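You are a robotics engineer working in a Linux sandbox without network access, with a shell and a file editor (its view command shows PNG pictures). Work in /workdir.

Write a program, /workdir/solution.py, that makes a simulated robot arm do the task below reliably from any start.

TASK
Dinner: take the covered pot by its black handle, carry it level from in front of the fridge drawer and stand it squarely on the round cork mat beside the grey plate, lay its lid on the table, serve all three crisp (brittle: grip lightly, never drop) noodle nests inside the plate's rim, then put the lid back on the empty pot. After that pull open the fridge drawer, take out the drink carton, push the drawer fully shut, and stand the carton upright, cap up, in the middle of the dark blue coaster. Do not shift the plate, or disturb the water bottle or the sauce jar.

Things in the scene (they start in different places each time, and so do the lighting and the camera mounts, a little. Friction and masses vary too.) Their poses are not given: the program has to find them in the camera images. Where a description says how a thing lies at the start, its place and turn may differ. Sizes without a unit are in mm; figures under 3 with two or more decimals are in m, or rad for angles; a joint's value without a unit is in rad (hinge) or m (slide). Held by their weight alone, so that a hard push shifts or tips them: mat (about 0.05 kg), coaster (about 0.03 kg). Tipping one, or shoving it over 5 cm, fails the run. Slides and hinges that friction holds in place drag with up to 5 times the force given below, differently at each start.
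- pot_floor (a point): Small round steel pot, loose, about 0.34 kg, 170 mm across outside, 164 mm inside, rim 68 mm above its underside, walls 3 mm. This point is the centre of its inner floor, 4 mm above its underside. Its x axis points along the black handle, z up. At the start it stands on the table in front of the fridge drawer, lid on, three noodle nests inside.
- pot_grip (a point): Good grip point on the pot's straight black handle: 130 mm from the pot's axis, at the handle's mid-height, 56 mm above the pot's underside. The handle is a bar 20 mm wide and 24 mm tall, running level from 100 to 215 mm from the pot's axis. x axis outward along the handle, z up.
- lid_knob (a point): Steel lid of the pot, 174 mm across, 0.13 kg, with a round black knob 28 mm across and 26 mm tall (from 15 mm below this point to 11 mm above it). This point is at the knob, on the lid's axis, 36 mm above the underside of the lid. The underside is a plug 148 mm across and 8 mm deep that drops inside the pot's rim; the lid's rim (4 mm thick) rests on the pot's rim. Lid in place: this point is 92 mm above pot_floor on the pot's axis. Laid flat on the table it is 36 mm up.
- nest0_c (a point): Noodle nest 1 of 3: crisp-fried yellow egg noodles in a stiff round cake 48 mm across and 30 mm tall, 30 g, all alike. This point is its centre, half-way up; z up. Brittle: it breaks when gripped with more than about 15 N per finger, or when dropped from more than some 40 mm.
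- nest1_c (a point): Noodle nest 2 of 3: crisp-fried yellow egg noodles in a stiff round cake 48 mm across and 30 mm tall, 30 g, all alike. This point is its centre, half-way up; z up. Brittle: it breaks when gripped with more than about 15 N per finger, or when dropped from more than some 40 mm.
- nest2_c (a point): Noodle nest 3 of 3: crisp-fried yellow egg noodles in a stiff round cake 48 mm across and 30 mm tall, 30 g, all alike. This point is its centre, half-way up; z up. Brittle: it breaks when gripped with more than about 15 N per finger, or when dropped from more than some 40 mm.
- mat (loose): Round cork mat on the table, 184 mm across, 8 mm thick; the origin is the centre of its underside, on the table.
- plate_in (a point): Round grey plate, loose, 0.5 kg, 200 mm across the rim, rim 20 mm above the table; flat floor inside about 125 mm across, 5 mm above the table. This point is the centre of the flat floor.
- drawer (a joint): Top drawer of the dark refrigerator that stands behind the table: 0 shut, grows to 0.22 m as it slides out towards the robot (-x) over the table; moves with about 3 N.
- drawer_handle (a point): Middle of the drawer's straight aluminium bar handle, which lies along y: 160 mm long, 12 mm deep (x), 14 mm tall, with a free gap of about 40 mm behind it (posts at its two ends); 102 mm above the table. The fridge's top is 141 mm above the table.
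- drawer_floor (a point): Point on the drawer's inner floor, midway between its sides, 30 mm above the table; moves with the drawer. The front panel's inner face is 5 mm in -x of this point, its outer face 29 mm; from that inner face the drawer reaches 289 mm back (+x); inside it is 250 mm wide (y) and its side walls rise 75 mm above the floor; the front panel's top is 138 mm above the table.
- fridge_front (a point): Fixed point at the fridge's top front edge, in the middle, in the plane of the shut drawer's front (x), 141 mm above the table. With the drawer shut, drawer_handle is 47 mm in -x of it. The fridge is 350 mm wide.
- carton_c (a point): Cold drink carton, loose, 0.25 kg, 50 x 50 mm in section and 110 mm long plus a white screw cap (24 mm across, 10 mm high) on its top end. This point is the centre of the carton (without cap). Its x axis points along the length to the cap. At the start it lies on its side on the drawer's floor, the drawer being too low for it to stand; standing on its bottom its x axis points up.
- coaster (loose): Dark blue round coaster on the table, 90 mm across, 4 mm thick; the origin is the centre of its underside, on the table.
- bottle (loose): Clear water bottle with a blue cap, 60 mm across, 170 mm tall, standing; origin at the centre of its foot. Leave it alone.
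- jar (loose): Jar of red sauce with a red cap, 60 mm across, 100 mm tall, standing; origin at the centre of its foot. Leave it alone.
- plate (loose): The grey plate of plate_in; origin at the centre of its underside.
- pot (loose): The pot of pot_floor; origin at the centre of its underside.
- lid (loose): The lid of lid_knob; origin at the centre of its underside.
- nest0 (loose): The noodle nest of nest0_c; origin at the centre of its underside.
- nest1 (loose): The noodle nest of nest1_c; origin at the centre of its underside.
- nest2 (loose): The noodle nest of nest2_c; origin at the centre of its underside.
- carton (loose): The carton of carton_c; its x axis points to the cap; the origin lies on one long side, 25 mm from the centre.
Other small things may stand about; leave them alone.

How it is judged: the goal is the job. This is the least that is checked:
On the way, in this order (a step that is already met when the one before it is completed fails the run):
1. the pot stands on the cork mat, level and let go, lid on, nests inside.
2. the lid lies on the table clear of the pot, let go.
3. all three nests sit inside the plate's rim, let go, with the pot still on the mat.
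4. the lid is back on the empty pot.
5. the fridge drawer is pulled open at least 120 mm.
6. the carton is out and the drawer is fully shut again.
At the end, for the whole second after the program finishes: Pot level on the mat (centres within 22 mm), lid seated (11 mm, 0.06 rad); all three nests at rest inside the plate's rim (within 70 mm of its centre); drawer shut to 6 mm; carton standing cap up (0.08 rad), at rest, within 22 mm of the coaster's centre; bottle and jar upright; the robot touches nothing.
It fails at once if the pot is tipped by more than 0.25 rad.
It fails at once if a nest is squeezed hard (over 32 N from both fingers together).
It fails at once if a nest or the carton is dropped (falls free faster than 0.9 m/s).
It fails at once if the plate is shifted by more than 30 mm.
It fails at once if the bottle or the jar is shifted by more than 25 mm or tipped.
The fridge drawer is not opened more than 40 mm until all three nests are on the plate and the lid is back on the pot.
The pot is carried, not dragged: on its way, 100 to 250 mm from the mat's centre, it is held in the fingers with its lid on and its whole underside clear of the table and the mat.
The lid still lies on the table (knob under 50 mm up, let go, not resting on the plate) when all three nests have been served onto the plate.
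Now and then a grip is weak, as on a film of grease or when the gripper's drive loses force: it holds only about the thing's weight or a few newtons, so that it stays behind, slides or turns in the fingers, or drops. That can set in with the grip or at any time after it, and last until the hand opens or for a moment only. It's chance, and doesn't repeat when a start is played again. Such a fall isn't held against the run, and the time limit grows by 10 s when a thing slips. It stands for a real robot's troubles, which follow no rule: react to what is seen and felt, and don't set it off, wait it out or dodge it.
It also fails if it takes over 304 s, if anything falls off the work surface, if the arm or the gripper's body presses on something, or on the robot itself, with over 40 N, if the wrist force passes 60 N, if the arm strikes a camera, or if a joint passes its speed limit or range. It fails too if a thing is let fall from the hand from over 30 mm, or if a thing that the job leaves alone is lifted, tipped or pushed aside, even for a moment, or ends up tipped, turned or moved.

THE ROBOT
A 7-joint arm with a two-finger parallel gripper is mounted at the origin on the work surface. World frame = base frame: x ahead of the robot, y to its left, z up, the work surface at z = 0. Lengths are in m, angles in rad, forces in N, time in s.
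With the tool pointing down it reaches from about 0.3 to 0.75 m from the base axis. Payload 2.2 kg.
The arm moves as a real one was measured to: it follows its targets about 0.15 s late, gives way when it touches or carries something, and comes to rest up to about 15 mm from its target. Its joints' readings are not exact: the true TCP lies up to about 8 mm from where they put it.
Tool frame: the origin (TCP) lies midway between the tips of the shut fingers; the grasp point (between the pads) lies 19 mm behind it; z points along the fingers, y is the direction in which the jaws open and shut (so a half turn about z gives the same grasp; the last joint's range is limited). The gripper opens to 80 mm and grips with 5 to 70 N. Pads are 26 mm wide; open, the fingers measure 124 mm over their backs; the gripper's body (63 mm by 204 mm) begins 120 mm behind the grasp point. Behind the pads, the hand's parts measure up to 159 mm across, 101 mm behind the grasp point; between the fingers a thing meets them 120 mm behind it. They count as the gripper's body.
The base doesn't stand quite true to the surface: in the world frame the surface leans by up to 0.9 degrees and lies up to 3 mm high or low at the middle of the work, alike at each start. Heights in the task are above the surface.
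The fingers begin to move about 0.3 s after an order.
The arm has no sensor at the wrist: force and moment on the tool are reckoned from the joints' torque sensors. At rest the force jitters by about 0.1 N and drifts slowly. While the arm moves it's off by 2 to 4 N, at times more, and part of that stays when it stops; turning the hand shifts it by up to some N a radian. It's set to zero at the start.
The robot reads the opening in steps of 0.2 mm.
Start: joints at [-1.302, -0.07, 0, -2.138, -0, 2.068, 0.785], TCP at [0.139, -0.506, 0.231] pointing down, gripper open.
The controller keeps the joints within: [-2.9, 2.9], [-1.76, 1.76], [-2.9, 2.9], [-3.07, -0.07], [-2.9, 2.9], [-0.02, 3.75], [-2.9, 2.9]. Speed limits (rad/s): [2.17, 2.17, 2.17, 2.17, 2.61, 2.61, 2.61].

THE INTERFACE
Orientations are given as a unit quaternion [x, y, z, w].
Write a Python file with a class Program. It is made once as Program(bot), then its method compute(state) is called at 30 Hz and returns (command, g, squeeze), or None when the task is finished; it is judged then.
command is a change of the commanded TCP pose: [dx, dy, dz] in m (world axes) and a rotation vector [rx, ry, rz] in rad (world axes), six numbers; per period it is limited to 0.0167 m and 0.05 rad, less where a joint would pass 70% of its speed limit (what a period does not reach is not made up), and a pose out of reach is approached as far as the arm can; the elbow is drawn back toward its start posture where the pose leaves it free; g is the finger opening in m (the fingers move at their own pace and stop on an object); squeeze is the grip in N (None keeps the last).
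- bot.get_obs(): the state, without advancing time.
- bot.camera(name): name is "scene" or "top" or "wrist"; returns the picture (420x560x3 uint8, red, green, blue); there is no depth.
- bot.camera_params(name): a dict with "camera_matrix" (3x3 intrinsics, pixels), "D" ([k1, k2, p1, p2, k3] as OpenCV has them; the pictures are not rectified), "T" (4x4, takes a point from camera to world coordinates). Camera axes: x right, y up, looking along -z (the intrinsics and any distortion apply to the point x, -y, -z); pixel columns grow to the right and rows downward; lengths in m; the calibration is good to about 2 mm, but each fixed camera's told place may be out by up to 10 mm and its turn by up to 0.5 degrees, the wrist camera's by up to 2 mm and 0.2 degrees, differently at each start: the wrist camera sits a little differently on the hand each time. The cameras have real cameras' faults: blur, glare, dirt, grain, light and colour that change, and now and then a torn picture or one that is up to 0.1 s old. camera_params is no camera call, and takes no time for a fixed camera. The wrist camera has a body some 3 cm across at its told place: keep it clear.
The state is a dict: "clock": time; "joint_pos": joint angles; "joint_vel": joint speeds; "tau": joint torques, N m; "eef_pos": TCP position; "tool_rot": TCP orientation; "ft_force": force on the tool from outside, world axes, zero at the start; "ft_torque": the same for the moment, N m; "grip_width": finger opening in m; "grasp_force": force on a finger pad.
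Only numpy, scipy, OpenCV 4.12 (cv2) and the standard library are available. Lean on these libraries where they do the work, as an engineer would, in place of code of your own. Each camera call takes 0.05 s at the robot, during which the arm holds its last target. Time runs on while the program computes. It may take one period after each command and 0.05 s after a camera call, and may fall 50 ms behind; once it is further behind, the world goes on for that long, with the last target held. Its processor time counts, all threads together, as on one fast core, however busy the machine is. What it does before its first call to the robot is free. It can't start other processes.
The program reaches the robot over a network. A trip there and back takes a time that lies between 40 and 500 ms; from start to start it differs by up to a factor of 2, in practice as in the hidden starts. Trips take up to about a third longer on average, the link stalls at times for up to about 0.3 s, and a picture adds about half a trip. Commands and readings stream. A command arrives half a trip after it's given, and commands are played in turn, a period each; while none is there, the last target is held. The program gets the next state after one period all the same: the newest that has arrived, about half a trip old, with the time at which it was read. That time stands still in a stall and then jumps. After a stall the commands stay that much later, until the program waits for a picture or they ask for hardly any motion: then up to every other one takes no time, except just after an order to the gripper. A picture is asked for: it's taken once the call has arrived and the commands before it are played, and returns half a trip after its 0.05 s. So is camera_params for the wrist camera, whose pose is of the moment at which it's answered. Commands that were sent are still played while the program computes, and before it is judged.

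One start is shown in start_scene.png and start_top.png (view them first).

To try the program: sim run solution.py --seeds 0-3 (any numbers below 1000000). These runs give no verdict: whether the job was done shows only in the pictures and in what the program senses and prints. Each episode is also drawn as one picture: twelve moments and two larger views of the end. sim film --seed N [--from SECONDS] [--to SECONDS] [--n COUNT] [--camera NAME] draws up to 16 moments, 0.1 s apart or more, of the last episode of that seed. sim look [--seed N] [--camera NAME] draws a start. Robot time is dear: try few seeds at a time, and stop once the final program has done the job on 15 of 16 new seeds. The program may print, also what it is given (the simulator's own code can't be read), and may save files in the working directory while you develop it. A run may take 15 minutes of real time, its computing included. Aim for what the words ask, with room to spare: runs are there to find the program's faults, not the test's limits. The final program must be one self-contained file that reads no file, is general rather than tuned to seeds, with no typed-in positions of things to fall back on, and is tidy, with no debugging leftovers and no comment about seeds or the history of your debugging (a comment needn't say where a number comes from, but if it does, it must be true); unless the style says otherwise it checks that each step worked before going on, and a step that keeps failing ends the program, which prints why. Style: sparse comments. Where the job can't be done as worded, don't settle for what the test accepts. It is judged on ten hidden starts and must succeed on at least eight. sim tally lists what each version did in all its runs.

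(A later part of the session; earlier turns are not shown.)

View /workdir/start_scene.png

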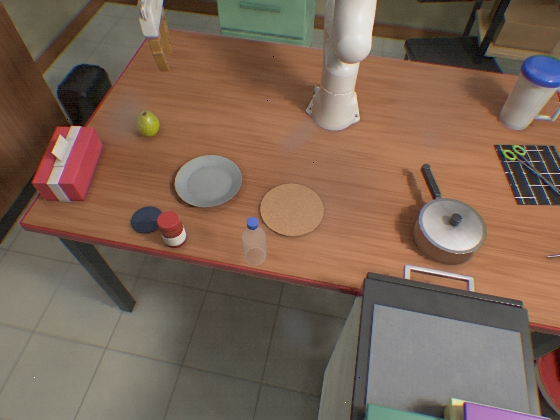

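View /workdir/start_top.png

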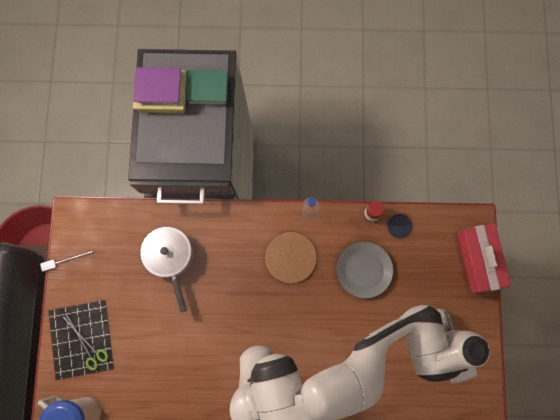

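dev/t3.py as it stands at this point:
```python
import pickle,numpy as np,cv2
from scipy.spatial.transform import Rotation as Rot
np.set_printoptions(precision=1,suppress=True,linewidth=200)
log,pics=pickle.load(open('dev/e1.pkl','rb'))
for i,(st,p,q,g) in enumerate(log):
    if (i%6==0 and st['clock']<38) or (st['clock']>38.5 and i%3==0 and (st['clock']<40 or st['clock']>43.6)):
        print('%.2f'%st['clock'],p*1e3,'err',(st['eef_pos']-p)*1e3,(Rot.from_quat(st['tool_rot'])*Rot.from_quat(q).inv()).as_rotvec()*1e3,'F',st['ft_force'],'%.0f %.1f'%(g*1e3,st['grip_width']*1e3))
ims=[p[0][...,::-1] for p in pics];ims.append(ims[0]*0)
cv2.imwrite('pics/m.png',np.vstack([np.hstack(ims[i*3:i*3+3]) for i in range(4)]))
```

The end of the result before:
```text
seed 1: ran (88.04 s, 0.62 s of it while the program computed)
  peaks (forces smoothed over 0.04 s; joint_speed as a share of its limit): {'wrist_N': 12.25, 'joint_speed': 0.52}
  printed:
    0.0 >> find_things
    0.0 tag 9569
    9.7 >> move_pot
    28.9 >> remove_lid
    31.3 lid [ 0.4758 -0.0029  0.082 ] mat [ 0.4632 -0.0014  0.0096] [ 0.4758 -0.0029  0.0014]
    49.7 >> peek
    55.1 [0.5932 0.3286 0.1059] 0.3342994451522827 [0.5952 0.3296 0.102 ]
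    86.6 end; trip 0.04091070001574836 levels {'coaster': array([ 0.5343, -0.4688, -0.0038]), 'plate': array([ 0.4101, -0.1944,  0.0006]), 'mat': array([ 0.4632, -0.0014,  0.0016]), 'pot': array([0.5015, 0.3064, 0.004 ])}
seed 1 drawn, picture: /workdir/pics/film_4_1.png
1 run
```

```bash
cd /workdir; cat > dev/pics.py <<'E'
import sys,pickle,cv2,numpy as np
log,pics,ev=pickle.load(open(f'dev/logs/{sys.argv[1]}.pkl','rb'))
a,b=(float(sys.argv[2]),float(sys.argv[3])) if len(sys.argv)>3 else (0,999)
ims=[]
for cam,t,im,valid,p,step in pics:
    if a<=t<=b:
        im=im[...,::-1].copy(); cv2.drawContours(im,cv2.findContours(1-valid,0,1)[0],-1,(0,255,0)); cv2.putText(im,'%.1f %s'%(t,step),(5,20),0,.6,(255,0,255),2); ims.append(im)
n=3 if len(ims)<=12 else 4
while len(ims)%n: ims.append(ims[0]*0)
m=np.vstack([np.hstack(ims[i:i+n]) for i in range(0,len(ims),n)])
if n==4: m=cv2.resize(m,None,fx=.8,fy=.8,interpolation=cv2.INTER_AREA)
cv2.imwrite('pics/m.png',m)
E
cat > dev/log.py <<'E'
import sys,pickle,numpy as np
np.set_printoptions(precision=1,suppress=True,linewidth=220,floatmode='fixed')
log,pics,ev=pickle.load(open(f'dev/logs/{sys.argv[1]}.pkl','rb'))
a,b,k=float(sys.argv[2]),float(sys.argv[3]),int(sys.argv[4])
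f=lambda v,s=1,d=1:' '.join(f'%{4+d}.{d}f'%(x*s) for x in v)
for i,(st,ref,bias,err,g,sq) in enumerate(log):
    if a<=st['clock']<=b and i%k==0:
        print('%.2f'%st['clock'],'ref',f(ref[:3],1e3,0),f(ref[3:],1,2),'|z %.1f'%(st['eef_pos'][2]*1e3),'|e',f(err[:3],1e3),f(err[3:],1e3,0),'|b',f(bias[:3],1e3,0),'|F',f(st['ft_force']),'|M',f(st['ft_torque'][:2],1,2),'|g %.0f %.1f %.1f'%(g*1e3,st['grip_width']*1e3,st['grasp_force']))
E
python3 dev/pics.py 9569; python3 dev/log.py 9569 14 44 7
```

View /workdir/pics/m.png

```text
14.11 ref  543  261  230   2.10   0.00 |z 229.6 |e  -3.1  -1.1   0.4   -1    4  -15 |b    4    0    0 |F  -4.4   7.1   0.4 |M   0.08   0.10 |g 80 80.0 0.0
14.34 ref  543  261  230   2.10   0.00 |z 229.5 |e  -3.4  -0.6   0.5    2    6  -16 |b    3    0    0 |F  -4.7   7.2   0.4 |M   0.10   0.10 |g 46 80.0 0.0
14.95 ref  547  245  212   2.09   0.00 |z 229.4 |e  -3.3  -0.5   0.2    2    5  -15 |b    1   -0    0 |F  -5.3   7.8   0.4 |M   0.15   0.13 |g 46 80.0 0.0
15.18 ref  554  210  174   2.05   0.00 |z 213.3 |e   2.8  -1.6  -6.3   18  -21  -12 |b    1   -0    0 |F  -5.0   7.8   1.0 |M   0.21   0.13 |g 46 71.5 0.0
15.42 ref  557  198  147   2.04   0.00 |z 171.0 |e   4.4   3.3  -1.5   29  -36   -7 |b    1    0   -0 |F  -4.0   5.7  -0.1 |M   0.07  -0.01 |g 46 49.0 0.0
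15.65 ref  557  198  107   2.04   0.00 |z 145.1 |e   3.4   5.1  -3.8   25  -27   -5 |b    2    2   -0 |F  -5.2   6.5   0.3 |M   0.08   0.04 |g 46 46.1 0.0
15.88 ref  557  198  100   2.04   0.00 |z 105.6 |e   4.4   4.5  -1.9   20  -19   -7 |b    3    3   -0 |F  -5.9   6.6  -1.0 |M   0.12   0.13 |g 46 45.9 0.0
16.12 ref  557  198  100   2.04   0.00 |z 96.7 |e  -0.4   2.4   3.4   14   -6   -8 |b    5    5    1 |F  -5.4   5.4   0.8 |M   0.12   0.10 |g 46 45.9 0.0
16.35 ref  557  198  100   2.04   0.00 |z 97.6 |e  -3.1   1.0   2.4   10    3   -6 |b    3    6    3 |F  -5.9   5.8   0.3 |M   0.09   0.14 |g 46 45.9 0.0
16.58 ref  557  198  100   2.04   0.00 |z 99.5 |e  -3.5  -0.5   0.6    3    4   -1 |b    1    6    4 |F  -5.8   6.1   0.5 |M   0.09   0.13 |g 46 45.9 0.0
16.82 ref  557  198  100   2.04   0.00 |z 100.5 |e  -3.2  -1.1  -0.5   -0    4    2 |b   -1    6    4 |F  -6.5   6.1   0.9 |M   0.10   0.15 |g 46 45.9 0.0
17.05 ref  557  198  100   2.04   0.00 |z 100.1 |e  -1.0  -0.6  -0.0   -0    1    3 |b   -3    5    4 |F  -5.9   6.3   1.1 |M   0.13   0.15 |g 46 45.9 0.0
17.28 ref  557  198   90   2.04   0.00 |z 100.1 |e   0.7  -0.1  -0.5    0   -0    3 |b   -2    5    4 |F  -5.7   7.0   1.5 |M   0.16   0.14 |g 46 45.9 0.0
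17.52 ref  557  198   66   2.04   0.00 |z 93.9 |e   4.8   1.2  -6.5    0   -3    2 |b   -1    5    4 |F  -4.7   6.2   0.9 |M   0.08   0.10 |g 46 45.9 0.0
17.75 ref  557  198   45   2.04   0.00 |z 72.0 |e   7.5   1.8  -9.4   -1   -2    1 |b    1    6    4 |F  -4.8   8.3   0.2 |M   0.09   0.11 |g 46 45.9 0.0
17.98 ref  557  198   40   2.04   0.00 |z 48.0 |e   5.5   0.7  -4.5   -3   -1    1 |b    5    6    4 |F  -6.6   6.8  -0.8 |M   0.05   0.14 |g 46 45.9 0.0
18.22 ref  557  198   40   2.04   0.00 |z 44.8 |e   2.0  -0.6  -4.7   -5    4    0 |b    7    6    2 |F  -5.5   5.1   0.8 |M   0.06   0.13 |g 46 45.9 0.0
18.45 ref  557  198   40   2.04   0.00 |z 45.1 |e  -0.2  -1.2  -5.1   -6    7    1 |b    7    6   -2 |F  -6.0   5.4   0.9 |M   0.06   0.14 |g 46 45.9 0.0
18.68 ref  557  198   40   2.04   0.00 |z 40.3 |e   0.2  -0.5  -0.3   -3    1    1 |b    7    5   -3 |F  -4.5   5.9   0.4 |M   0.06   0.10 |g 0 45.9 0.0
18.92 ref  557  198   40   2.04   0.00 |z 38.8 |e  -0.4  -0.5   1.2   -3   -1    1 |b    7    5   -3 |F  -4.3   5.2   0.3 |M   0.04   0.09 |g 0 45.9 0.0
19.15 ref  557  198   40   2.04   0.00 |z 39.0 |e  -0.6  -0.6   1.0   -3   -0    1 |b    7    5   -3 |F  -4.3   4.7   0.1 |M   0.01   0.09 |g 0 37.6 0.0
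19.38 ref  557  198   40   2.04   0.00 |z 39.1 |e  -1.0  -0.7   0.9   -3    1    1 |b    7    5   -3 |F  -3.7   5.0  -0.9 |M   0.16  -0.27 |g 0 17.6 70.0
19.62 ref  557  198   41   2.04   0.00 |z 39.1 |e  -1.1  -0.7   1.0   -3    1    1 |b    7    5   -3 |F  -4.3   4.5  -0.4 |M   0.13  -0.15 |g 0 17.6 70.0
19.85 ref  557  198   49   2.04   0.00 |z 39.2 |e  -1.4  -0.8   2.9   -4    2    1 |b    6    5   -2 |F  -4.4   4.1  -1.9 |M   0.03  -0.06 |g 0 17.6 70.0
20.08 ref  557  198   54   2.04   0.00 |z 40.8 |e  -3.4  -1.5   9.6   -5    5   -1 |b    5    4   -1 |F  -5.6   4.5  -4.5 |M  -0.29   0.07 |g 0 17.6 70.0
20.32 ref  557  198   54   2.04   0.00 |z 42.8 |e  -5.5  -2.2  11.2   -6   10   -1 |b    2    3    4 |F  -5.4   5.5  -6.0 |M  -0.41  -0.01 |g 0 17.6 70.0
20.55 ref  557  198   54   2.04   0.00 |z 46.9 |e  -6.5  -2.5   7.1   -7   13   -1 |b   -3    2   10 |F  -3.9   5.5  -5.7 |M  -0.39  -0.16 |g 0 17.6 70.0
20.78 ref  557  198   54   2.04   0.00 |z 53.7 |e  -3.9  -1.3   0.3   -5    6   -1 |b   -6    1   12 |F  -5.1   4.4  -4.6 |M  -0.47  -0.19 |g 0 17.6 70.0
21.02 ref  557  198   54   2.04   0.00 |z 55.3 |e  -0.1   0.1  -1.3   -2   -1   -1 |b   -7    0   11 |F  -4.4   5.7  -5.5 |M  -0.48  -0.21 |g 0 17.6 70.0
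21.25 ref  542  198   54   2.04   0.00 |z 54.1 |e   1.2   0.6  -0.1   -0   -4   -2 |b   -7    1   11 |F  -3.5   5.4  -6.1 |M  -0.51  -0.35 |g 0 17.6 70.0
21.48 ref  521  198   54   2.04   0.00 |z 52.5 |e  -2.0   0.9   1.6    4  -17   -9 |b   -7    1   11 |F  -4.9   7.0  -5.1 |M  -0.35  -0.39 |g 0 17.6 70.0
21.72 ref  513  193   55   2.02   0.00 |z 54.3 |e   4.7   1.7  -0.1   12  -34  -21 |b   -7    1   12 |F  -6.0   7.2  -6.0 |M  -0.37  -0.15 |g 0 17.6 70.0
21.95 ref  501  176   56   1.95   0.00 |z 56.8 |e   7.4   0.7  -2.1    9  -22  -23 |b   -5    0   11 |F  -5.5   6.8  -6.1 |M  -0.36  -0.29 |g 0 17.6 70.0
22.18 ref  478  148   59   1.84   0.00 |z 55.1 |e   3.1   0.9   1.2   11  -12  -28 |b   -5    0   11 |F  -4.2   8.3  -5.6 |M  -0.31  -0.30 |g 0 17.6 70.0
22.42 ref  448  114   62   1.68   0.00 |z 57.0 |e   0.7   1.2   2.1   14  -15  -38 |b   -5    0   11 |F  -4.4   7.6  -6.2 |M  -0.41  -0.21 |g 0 17.6 70.0
22.65 ref  416   82   65   1.52   0.00 |z 60.7 |e   1.4   1.5   1.7   11  -21  -42 |b   -5    0   11 |F  -3.4   8.1  -5.3 |M  -0.41  -0.13 |g 0 17.6 70.0
22.88 ref  389   57   68   1.38   0.00 |z 64.6 |e   4.0   0.5   1.2    2  -25  -38 |b   -5    0   12 |F  -2.2   9.0  -4.7 |M  -0.41  -0.05 |g 0 17.6 70.0
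23.12 ref  371   39   70   1.27   0.00 |z 68.4 |e   6.9  -1.0   0.2   -8  -25  -27 |b   -5   -0   12 |F  -2.7   6.9  -5.6 |M  -0.56   0.11 |g 0 17.6 70.0
23.35 ref  362   22   71   1.16   0.00 |z 71.2 |e   8.7  -2.4  -0.9  -15  -20  -18 |b   -4   -0   12 |F  -2.3   7.9  -5.3 |M  -0.50   0.18 |g 0 17.6 70.0
23.58 ref  357    3   71   1.03   0.00 |z 72.6 |e   9.8  -2.7  -1.9  -17  -15  -16 |b   -3   -1   11 |F  -1.5   9.4  -5.5 |M  -0.45   0.24 |g 0 17.6 70.0
23.82 ref  354  -16   70   0.87   0.00 |z 72.6 |e   9.6  -3.3  -2.1  -17  -13  -21 |b   -3   -1   11 |F  -0.0   7.8  -4.7 |M  -0.40   0.22 |g 0 17.6 70.0
24.05 ref  352  -34   70   0.71   0.00 |z 72.0 |e   9.2  -3.3  -1.9  -19  -14  -26 |b   -2   -1   11 |F  -1.7   6.7  -7.2 |M  -0.53   0.49 |g 0 17.6 70.0
24.28 ref  353  -47   70   0.58   0.00 |z 72.0 |e   9.4  -2.6  -2.1  -19  -12  -25 |b   -2   -1   11 |F  -0.0   7.9  -5.4 |M  -0.37   0.39 |g 0 17.6 70.0
24.52 ref  354  -54   69   0.50   0.00 |z 72.3 |e  10.4  -2.0  -2.7  -19   -7  -16 |b   -1   -1   11 |F   1.4   7.9  -6.3 |M  -0.33   0.49 |g 0 17.6 70.0
24.75 ref  354  -57   69   0.47   0.00 |z 72.7 |e  11.0  -1.5  -3.3  -18   -2   -1 |b    2   -1   10 |F   1.0   7.8  -5.5 |M  -0.26   0.50 |g 0 17.6 70.0
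24.98 ref  355  -57   68   0.47   0.00 |z 73.5 |e   9.7  -2.0  -4.1  -16    3   13 |b    7   -2    8 |F   1.1   6.7  -5.8 |M  -0.25   0.56 |g 0 17.6 70.0
25.22 ref  355  -57   60   0.47   0.00 |z 73.5 |e   4.9  -3.0  -6.1  -11   10   18 |b   12   -3    6 |F   1.1   8.2  -3.7 |M  -0.11   0.42 |g 0 17.6 70.0
25.45 ref  355  -57   59   0.47   0.00 |z 63.0 |e   1.4  -1.6  -3.5   -4    6   12 |b   14   -5    5 |F   0.9   7.3  -5.8 |M  -0.16   0.56 |g 0 17.6 70.0
25.68 ref  355  -57   57   0.47   0.00 |z 59.4 |e  -2.2   0.3   0.0   -0   -2    8 |b   14   -5    5 |F   1.7   7.7  -5.5 |M  -0.08   0.46 |g 0 17.6 70.0
25.92 ref  355  -57   52   0.47   0.00 |z 58.6 |e  -3.1   0.7  -2.5    1   -1    7 |b   14   -5    5 |F   0.9   8.0  -4.3 |M   0.01   0.46 |g 0 17.6 70.0
26.15 ref  355  -57   47   0.47   0.00 |z 56.0 |e  -4.9   1.2  -4.5    2    3    7 |b   14   -5    5 |F  -0.7   6.7  -2.4 |M   0.17   0.37 |g 0 17.6 70.0
26.38 ref  355  -57   43   0.47   0.00 |z 52.7 |e  -6.0   1.8  -5.9    3    6    8 |b   14   -5    5 |F   0.1   6.8  -1.9 |M   0.17   0.34 |g 0 17.6 70.0
26.62 ref  355  -57   38   0.47   0.00 |z 48.4 |e  -6.6   2.2  -6.3    4    6    8 |b   14   -5    5 |F  -0.0   6.1  -1.2 |M   0.20   0.29 |g 0 17.6 70.0
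26.85 ref  355  -57   33   0.47   0.00 |z 44.3 |e  -7.0   2.6  -6.8    5    7    9 |b   14   -5    5 |F  -0.6   5.4   0.7 |M   0.30   0.27 |g 0 17.6 70.0
27.08 ref  358  -58   38   0.47   0.00 |z 43.7 |e  -7.2   2.8 -10.3    5    8    9 |b   14   -5    5 |F  -2.6   5.9   7.0 |M   0.41   1.12 |g 0 17.6 70.0
27.32 ref  361  -59   44   0.47   0.00 |z 44.2 |e  -4.3   1.4  -5.1    6    9    8 |b   14   -5    5 |F  -0.7   6.5  -2.1 |M   0.45   0.57 |g 0 17.6 70.0
27.55 ref  362  -59   44   0.47   0.00 |z 46.1 |e  -5.4   1.3  -2.4    7   15    9 |b   14   -5    5 |F  -0.0   6.8  -4.9 |M   0.12   0.58 |g 46 17.6 70.0
27.78 ref  362  -59   44   0.47   0.00 |z 45.7 |e  -5.6   1.5  -2.0    7   14    9 |b   14   -5    5 |F  -0.6   6.6  -2.7 |M   0.11   0.37 |g 46 18.6 17.6
28.02 ref  362  -59   44   0.47   0.00 |z 48.5 |e -10.4   2.8  -4.8    9   22   10 |b   14   -5    5 |F   0.9   7.5  -0.1 |M   0.14   0.08 |g 46 39.0 0.0
28.25 ref  362  -59   51   0.47   0.00 |z 48.6 |e -10.5   2.8  -4.9    9   22   10 |b    9   -3    2 |F   1.1   7.4  -0.6 |M   0.13   0.13 |g 46 45.9 0.0
28.48 ref  362  -59   99   0.47   0.00 |z 49.9 |e -10.9   2.6   5.8    9   22    9 |b    3   -2    2 |F   1.0   7.1  -1.4 |M   0.13   0.11 |g 46 45.9 0.0
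28.72 ref  362  -59  140   0.47   0.00 |z 90.7 |e -15.4   3.1  16.5    8   15    9 |b    1   -2    2 |F   1.5   7.9  -1.6 |M   0.12   0.11 |g 46 46.1 0.0
28.95 ref  362  -59  146   0.47   0.00 |z 142.7 |e -10.0   2.0  -0.3    7   23    9 |b   -3   -1    2 |F   1.3   7.5  -0.2 |M   0.11   0.26 |g 46 46.1 0.0
29.18 ref  362  -59  182   0.47   0.00 |z 146.7 |e  -1.5   0.6   1.7    5    8    8 |b   -6   -1    1 |F   1.9   8.4  -1.3 |M   0.16   0.11 |g 46 46.1 0.0
29.42 ref  362  -59  210   0.47   0.00 |z 176.3 |e  -2.8   1.6  12.2    5   -1    4 |b   -6   -0    1 |F   1.9   6.2  -1.3 |M   0.08   0.08 |g 46 45.9 0.0
29.65 ref  372  -53  210   0.40   0.00 |z 211.0 |e  -0.4   1.6  -1.3    7    6    2 |b   -7    0    1 |F   0.1   6.1   1.0 |M   0.09   0.14 |g 80 46.1 0.0
29.88 ref  406  -32  210   0.17   0.00 |z 211.2 |e  12.5   3.8  -1.4    9    1  -54 |b   -7    0    1 |F  -0.3   5.5  -1.2 |M   0.02   0.25 |g 80 51.5 0.0
30.12 ref  429  -18  210   0.01   0.00 |z 215.3 |e  20.4   2.6  -5.4   14    0  -98 |b   -7    0    1 |F   0.2   6.9   0.9 |M   0.20   0.02 |g 80 74.1 0.0
30.35 ref  430  -17  210   0.00   0.00 |z 210.3 |e  14.5   1.8  -0.3   15  -17  -65 |b   -7    0    1 |F   2.4   6.8   0.2 |M   0.24  -0.15 |g 80 80.0 0.0
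30.58 ref  430  -17  210   0.00   0.00 |z 208.6 |e  10.7   3.3   1.4   13  -22  -27 |b   -7    0    1 |F   2.9   7.5  -0.2 |M   0.23  -0.03 |g 80 80.0 0.0
30.82 ref  430  -17  210   0.00   0.00 |z 208.8 |e  10.5   3.3   1.2   13  -22  -22 |b   -7    0    1 |F   2.8   7.5  -0.3 |M   0.21  -0.04 |g 80 80.0 0.0
31.43 ref  434  -16  203   0.00   0.00 |z 208.8 |e  10.5   3.5   1.2   13  -22  -19 |b   -2    2    1 |F   2.6   7.3  -0.4 |M   0.22  -0.03 |g 52 80.0 0.0
31.66 ref  459   -8  165   0.00   0.00 |z 206.2 |e  11.7   4.8  -6.6   13  -11  -12 |b    2    3    3 |F   0.6   6.6   1.2 |M   0.14   0.09 |g 52 79.2 0.0
31.89 ref  475   -3  138   0.00   0.00 |z 170.4 |e  13.4   3.4 -11.7    4    2   -6 |b    3    3    3 |F   1.9   6.8  -1.0 |M   0.20   0.08 |g 52 58.6 0.0
32.12 ref  476   -3  137   0.00   0.00 |z 137.0 |e   5.8   0.1   0.5   -8  -10   -1 |b    5    3    4 |F   1.9   5.2  -2.2 |M   0.15  -0.02 |g 52 52.0 0.0
32.36 ref  476   -3  136   0.00   0.00 |z 139.5 |e  -2.2  -0.7  -2.2   -9   -2    1 |b    6    3    4 |F   0.7   5.5   0.8 |M   0.10  -0.02 |g 52 52.0 0.0
32.59 ref  476   -3  121   0.00   0.00 |z 139.7 |e  -2.4  -2.5  -4.7   -9   -2    3 |b    4    2    3 |F   0.6   5.4   0.7 |M   0.11  -0.05 |g 52 52.0 0.0
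32.83 ref  476   -3  100   0.00   0.00 |z 126.9 |e   2.9  -2.7  -8.8  -11   -9    6 |b    4    1    3 |F   1.6   6.6  -0.2 |M   0.17   0.05 |g 52 52.0 0.0
33.06 ref  476   -3   92   0.00   0.00 |z 103.6 |e   3.2  -1.7  -5.6   -9   -9    6 |b    6    0    3 |F   0.3   5.1   0.6 |M   0.07  -0.05 |g 52 52.0 0.0
33.29 ref  476   -3   92   0.00   0.00 |z 95.2 |e   0.1  -0.9  -2.8   -5   -4    4 |b    7   -0    2 |F   1.1   5.2   0.7 |M   0.09  -0.06 |g 52 52.0 0.0
33.52 ref  476   -3   92   0.00   0.00 |z 95.6 |e  -1.1  -0.4  -3.2   -2    0    2 |b    6   -1   -0 |F   0.5   5.4   0.4 |M   0.11   0.01 |g 52 52.0 0.0
33.76 ref  476   -3   92   0.00   0.00 |z 94.6 |e  -0.7  -0.1  -2.3   -1    0    1 |b    6   -1   -2 |F   1.1   5.3   0.2 |M   0.11   0.00 |g 52 52.0 0.0
33.99 ref  476   -3   92   0.00   0.00 |z 92.6 |e  -0.1  -0.0  -0.2   -0    0    1 |b    6   -1   -2 |F   1.5   4.8  -0.0 |M   0.11   0.03 |g 8 52.0 0.0
34.23 ref  476   -3   92   0.00   0.00 |z 92.2 |e  -0.2  -0.1   0.2   -1    1    1 |b    6   -1   -2 |F   1.6   5.1  -0.0 |M   0.11   0.01 |g 8 52.0 0.0
34.46 ref  476   -3   92   0.00   0.00 |z 92.2 |e  -0.2  -0.1   0.2   -1    1    1 |b    6   -1   -2 |F   1.4   4.8   0.2 |M   0.11   0.00 |g 8 33.8 0.0
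34.69 ref  476   -3   92   0.00   0.00 |z 92.2 |e  -0.3  -0.1   0.2   -0    1    1 |b    6   -1   -2 |F   1.3   5.3   0.5 |M   0.16   0.02 |g 8 25.0 40.0
34.92 ref  476   -3  110   0.00   0.00 |z 92.2 |e  -0.3  -0.1   0.8   -0    1    1 |b    6   -1   -2 |F   1.3   5.2   0.4 |M   0.15   0.01 |g 8 25.0 40.0
35.16 ref  476   -2  127   0.00   0.00 |z 100.1 |e  -7.7  -0.0  14.1    0   18    1 |b    5   -1   -2 |F   1.1   5.8  -1.6 |M   0.12   0.17 |g 8 25.0 40.0
35.39 ref  475    7  127   0.00   0.00 |z 120.8 |e -10.3   0.7   6.6    2   30   -1 |b   -1   -1   -1 |F   0.7   4.7  -1.5 |M   0.09   0.18 |g 8 25.0 40.0
35.62 ref  472   31  127   0.00   0.00 |z 121.1 |e  -4.3   3.1   6.3    2    8   -2 |b   -5   -1    2 |F   1.9   4.4  -1.6 |M   0.05   0.04 |g 8 25.0 40.0
35.86 ref  467   71  127   0.00   0.00 |z 123.1 |e  -1.9   4.7   4.3    4   -4   -6 |b   -6   -1    4 |F   2.3   5.9  -0.8 |M   0.08  -0.07 |g 8 25.0 40.0
36.09 ref  460  122  127   0.00   0.00 |z 126.2 |e  -0.7   4.7   1.2    8   -3  -11 |b   -6   -1    5 |F   1.0   6.1  -3.1 |M   0.18   0.15 |g 8 25.0 40.0
36.33 ref  453  180  127   0.00   0.00 |z 126.5 |e   3.4   6.3   0.9   13   -1  -14 |b   -6   -1    5 |F   1.4   3.8  -1.8 |M   0.11   0.06 |g 8 23.4 40.0
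36.56 ref  447  235  127   0.00   0.00 |z 132.0 |e   6.2   7.9  -4.6   10   14  -14 |b   -5   -1    5 |F   2.7   5.3  -1.7 |M   0.17   0.08 |g 8 23.4 40.0
36.79 ref  441  281  127   0.00   0.00 |z 133.0 |e   7.2   7.1  -5.7   -0   17   -9 |b   -4   -1    4 |F   2.1   4.9  -2.1 |M   0.17   0.11 |g 8 23.4 40.0
37.02 ref  437  312  127   0.00   0.00 |z 131.1 |e   7.0   4.4  -3.7  -13    6   -1 |b   -2   -1    3 |F   2.7   4.7  -1.5 |M   0.17   0.04 |g 8 23.4 40.0
37.26 ref  436  327  127   0.00   0.00 |z 129.7 |e   5.4   2.7  -2.3  -14   -1    3 |b    0   -1    2 |F   1.5   5.5  -2.3 |M   0.19   0.09 |g 8 23.4 40.0
37.49 ref  435  330  114   0.00   0.00 |z 128.2 |e   3.5   0.7  -0.9  -10   -5    5 |b    2   -1    1 |F   2.2   5.9  -1.6 |M   0.21   0.03 |g 8 23.4 40.0
37.73 ref  435  330   76   0.00   0.00 |z 115.4 |e   4.4   4.4  -6.0    8  -20    6 |b    4   -0    1 |F   2.7   6.4   0.4 |M   0.18  -0.14 |g 8 23.4 40.0
37.96 ref  435  330   58   0.00   0.00 |z 77.0 |e   5.3   6.2  -5.8   23  -37    6 |b    5    2    1 |F   1.7   6.3  -1.5 |M   0.23  -0.11 |g 8 23.4 40.0
38.19 ref  435  330   55   0.00   0.00 |z 54.2 |e   2.3   2.8   3.3   19  -32    5 |b    7    4    2 |F   2.3   5.5  -2.2 |M   0.20  -0.12 |g 8 23.4 40.0
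38.42 ref  435  330   40   0.00   0.00 |z 54.2 |e  -1.9  -1.6  -1.3    8  -12    3 |b    7    4    2 |F   3.9   3.6  -1.5 |M   0.19  -0.08 |g 8 23.4 40.0
38.66 ref  435  330   35   0.00   0.00 |z 43.2 |e   0.7   1.1  -4.6    4    1    2 |b    7    4    2 |F   2.8   5.6  -0.1 |M   0.11  -0.10 |g 8 23.4 40.0
38.89 ref  435  330   35   0.00   0.00 |z 37.0 |e   0.1   1.2  -1.5    2    6    2 |b    7    5    1 |F   2.2   5.7  -0.6 |M   0.13  -0.06 |g 8 23.4 40.0
39.12 ref  435  330   35   0.00   0.00 |z 37.0 |e  -0.5   1.0  -1.5    3    9    1 |b    7    5    1 |F   2.6   6.0  -0.0 |M   0.15  -0.09 |g 8 23.4 40.0
39.36 ref  435  330   35   0.00   0.00 |z 36.8 |e  -0.8   1.6  -1.3    5   11    1 |b    7    6   -0 |F   2.3   6.0  -0.5 |M   0.15  -0.05 |g 8 23.4 40.0
39.59 ref  435  330   35   0.00   0.00 |z 36.2 |e  -0.9   2.3  -0.7    7   11    1 |b    6    7   -1 |F   2.2   6.4  -0.1 |M   0.16  -0.07 |g 8 23.4 40.0
39.83 ref  435  330   35   0.00   0.00 |z 35.6 |e  -1.1   2.1  -0.1    8   11    2 |b    6    8   -1 |F   1.8   6.3  -0.9 |M   0.18   0.01 |g 8 23.4 40.0
40.06 ref  435  330   35   0.00   0.00 |z 35.5 |e  -1.3   0.3  -0.0    3    8    9 |b    5    9   -1 |F   1.5   5.6  -0.7 |M   0.15  -0.02 |g 8 23.4 40.0
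40.29 ref  435  330   35   0.00   0.00 |z 35.3 |e  -1.1  -0.6   0.2   -0    5   12 |b    4    9   -1 |F   0.9   5.6  -0.8 |M   0.15   0.01 |g 8 23.4 40.0
40.52 ref  435  330   32   0.00   0.00 |z 35.2 |e  -0.9  -0.8   0.3   -2    3    6 |b    4    9   -1 |F   1.2   6.0  -0.7 |M   0.15  -0.02 |g 8 23.4 40.0
40.76 ref  435  330   27   0.00   0.00 |z 32.3 |e   0.5  -0.0  -0.9    1   -1    4 |b    4    9   -1 |F   1.6   6.2  -1.0 |M   0.17  -0.02 |g 8 23.4 40.0
40.99 ref  435  330   23   0.00   0.00 |z 29.8 |e   0.8   0.5  -3.0    3   -5    3 |b    4    9   -1 |F   2.5   5.7   2.4 |M   0.18   0.04 |g 8 23.4 40.0
41.23 ref  435  329   26   0.00   0.00 |z 29.5 |e   0.7   0.5  -7.4    3   -4    3 |b    4    9   -1 |F   1.7   5.1   6.4 |M  -0.00   0.27 |g 8 23.4 40.1
41.46 ref  434  329   30   0.00   0.00 |z 29.7 |e  -0.0  -0.2  -2.5    3   -4    3 |b    4    9   -1 |F   1.9   5.8   2.3 |M   0.15   0.01 |g 52 23.4 40.1
41.69 ref  434  329   30   0.00   0.00 |z 29.9 |e  -0.4  -0.7  -0.3    2   -4    3 |b    4    9   -1 |F   1.8   6.1   1.5 |M   0.17   0.01 |g 52 23.4 40.0
41.92 ref  434  329   30   0.00   0.00 |z 29.9 |e  -0.5  -0.7  -0.3    2   -4    3 |b    4    9   -1 |F   2.2   6.5   1.0 |M   0.16  -0.07 |g 52 31.8 0.0
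42.16 ref  434  329   30   0.00   0.00 |z 29.9 |e  -0.4  -0.9  -0.3    2   -4    3 |b    4    9   -1 |F   2.2   6.7   0.8 |M   0.17  -0.08 |g 52 51.0 0.0
42.39 ref  434  329   51   0.00   0.00 |z 29.9 |e  -0.5  -0.8   0.1    2   -4    3 |b    4    8   -1 |F   1.9   6.7   0.7 |M   0.14  -0.04 |g 52 52.0 0.0
42.62 ref  434  329  117   0.00   0.00 |z 43.6 |e  -9.6  -7.1  14.3  -12   15    3 |b    3    8   -1 |F   1.3   6.7  -2.0 |M   0.17   0.05 |g 52 52.0 0.0
42.86 ref  434  329  186   0.00   0.00 |z 114.3 |e -16.4 -10.2  14.0  -16   30    4 |b    2    7   -1 |F   0.9   6.1  -1.5 |M   0.17   0.16 |g 52 52.0 0.0
43.09 ref  434  329  209   0.00   0.00 |z 191.3 |e -10.0  -5.6   1.0  -15   33    5 |b    0    6   -1 |F   1.4   5.8   2.0 |M   0.10   0.09 |g 80 52.0 0.0
43.33 ref  415  317  210   0.00   0.00 |z 209.3 |e  -4.9  -2.0  -0.1   -7   22    5 |b   -2    5   -1 |F   2.1   5.9  -0.4 |M   0.14   0.08 |g 80 52.0 0.0
43.56 ref  410  314  210   0.00   0.00 |z 202.2 |e -10.5  -6.6   7.7   10   -7    3 |b   -2    5   -0 |F   2.9   5.6  -1.5 |M   0.18   0.06 |g 80 60.5 0.0
43.79 ref  410  314  210   0.00   0.00 |z 207.1 |e  -4.8  -2.9   2.9    8   -5    2 |b   -2    5   -0 |F   3.1   5.0  -0.8 |M   0.16   0.08 |g 80 79.2 0.0
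```

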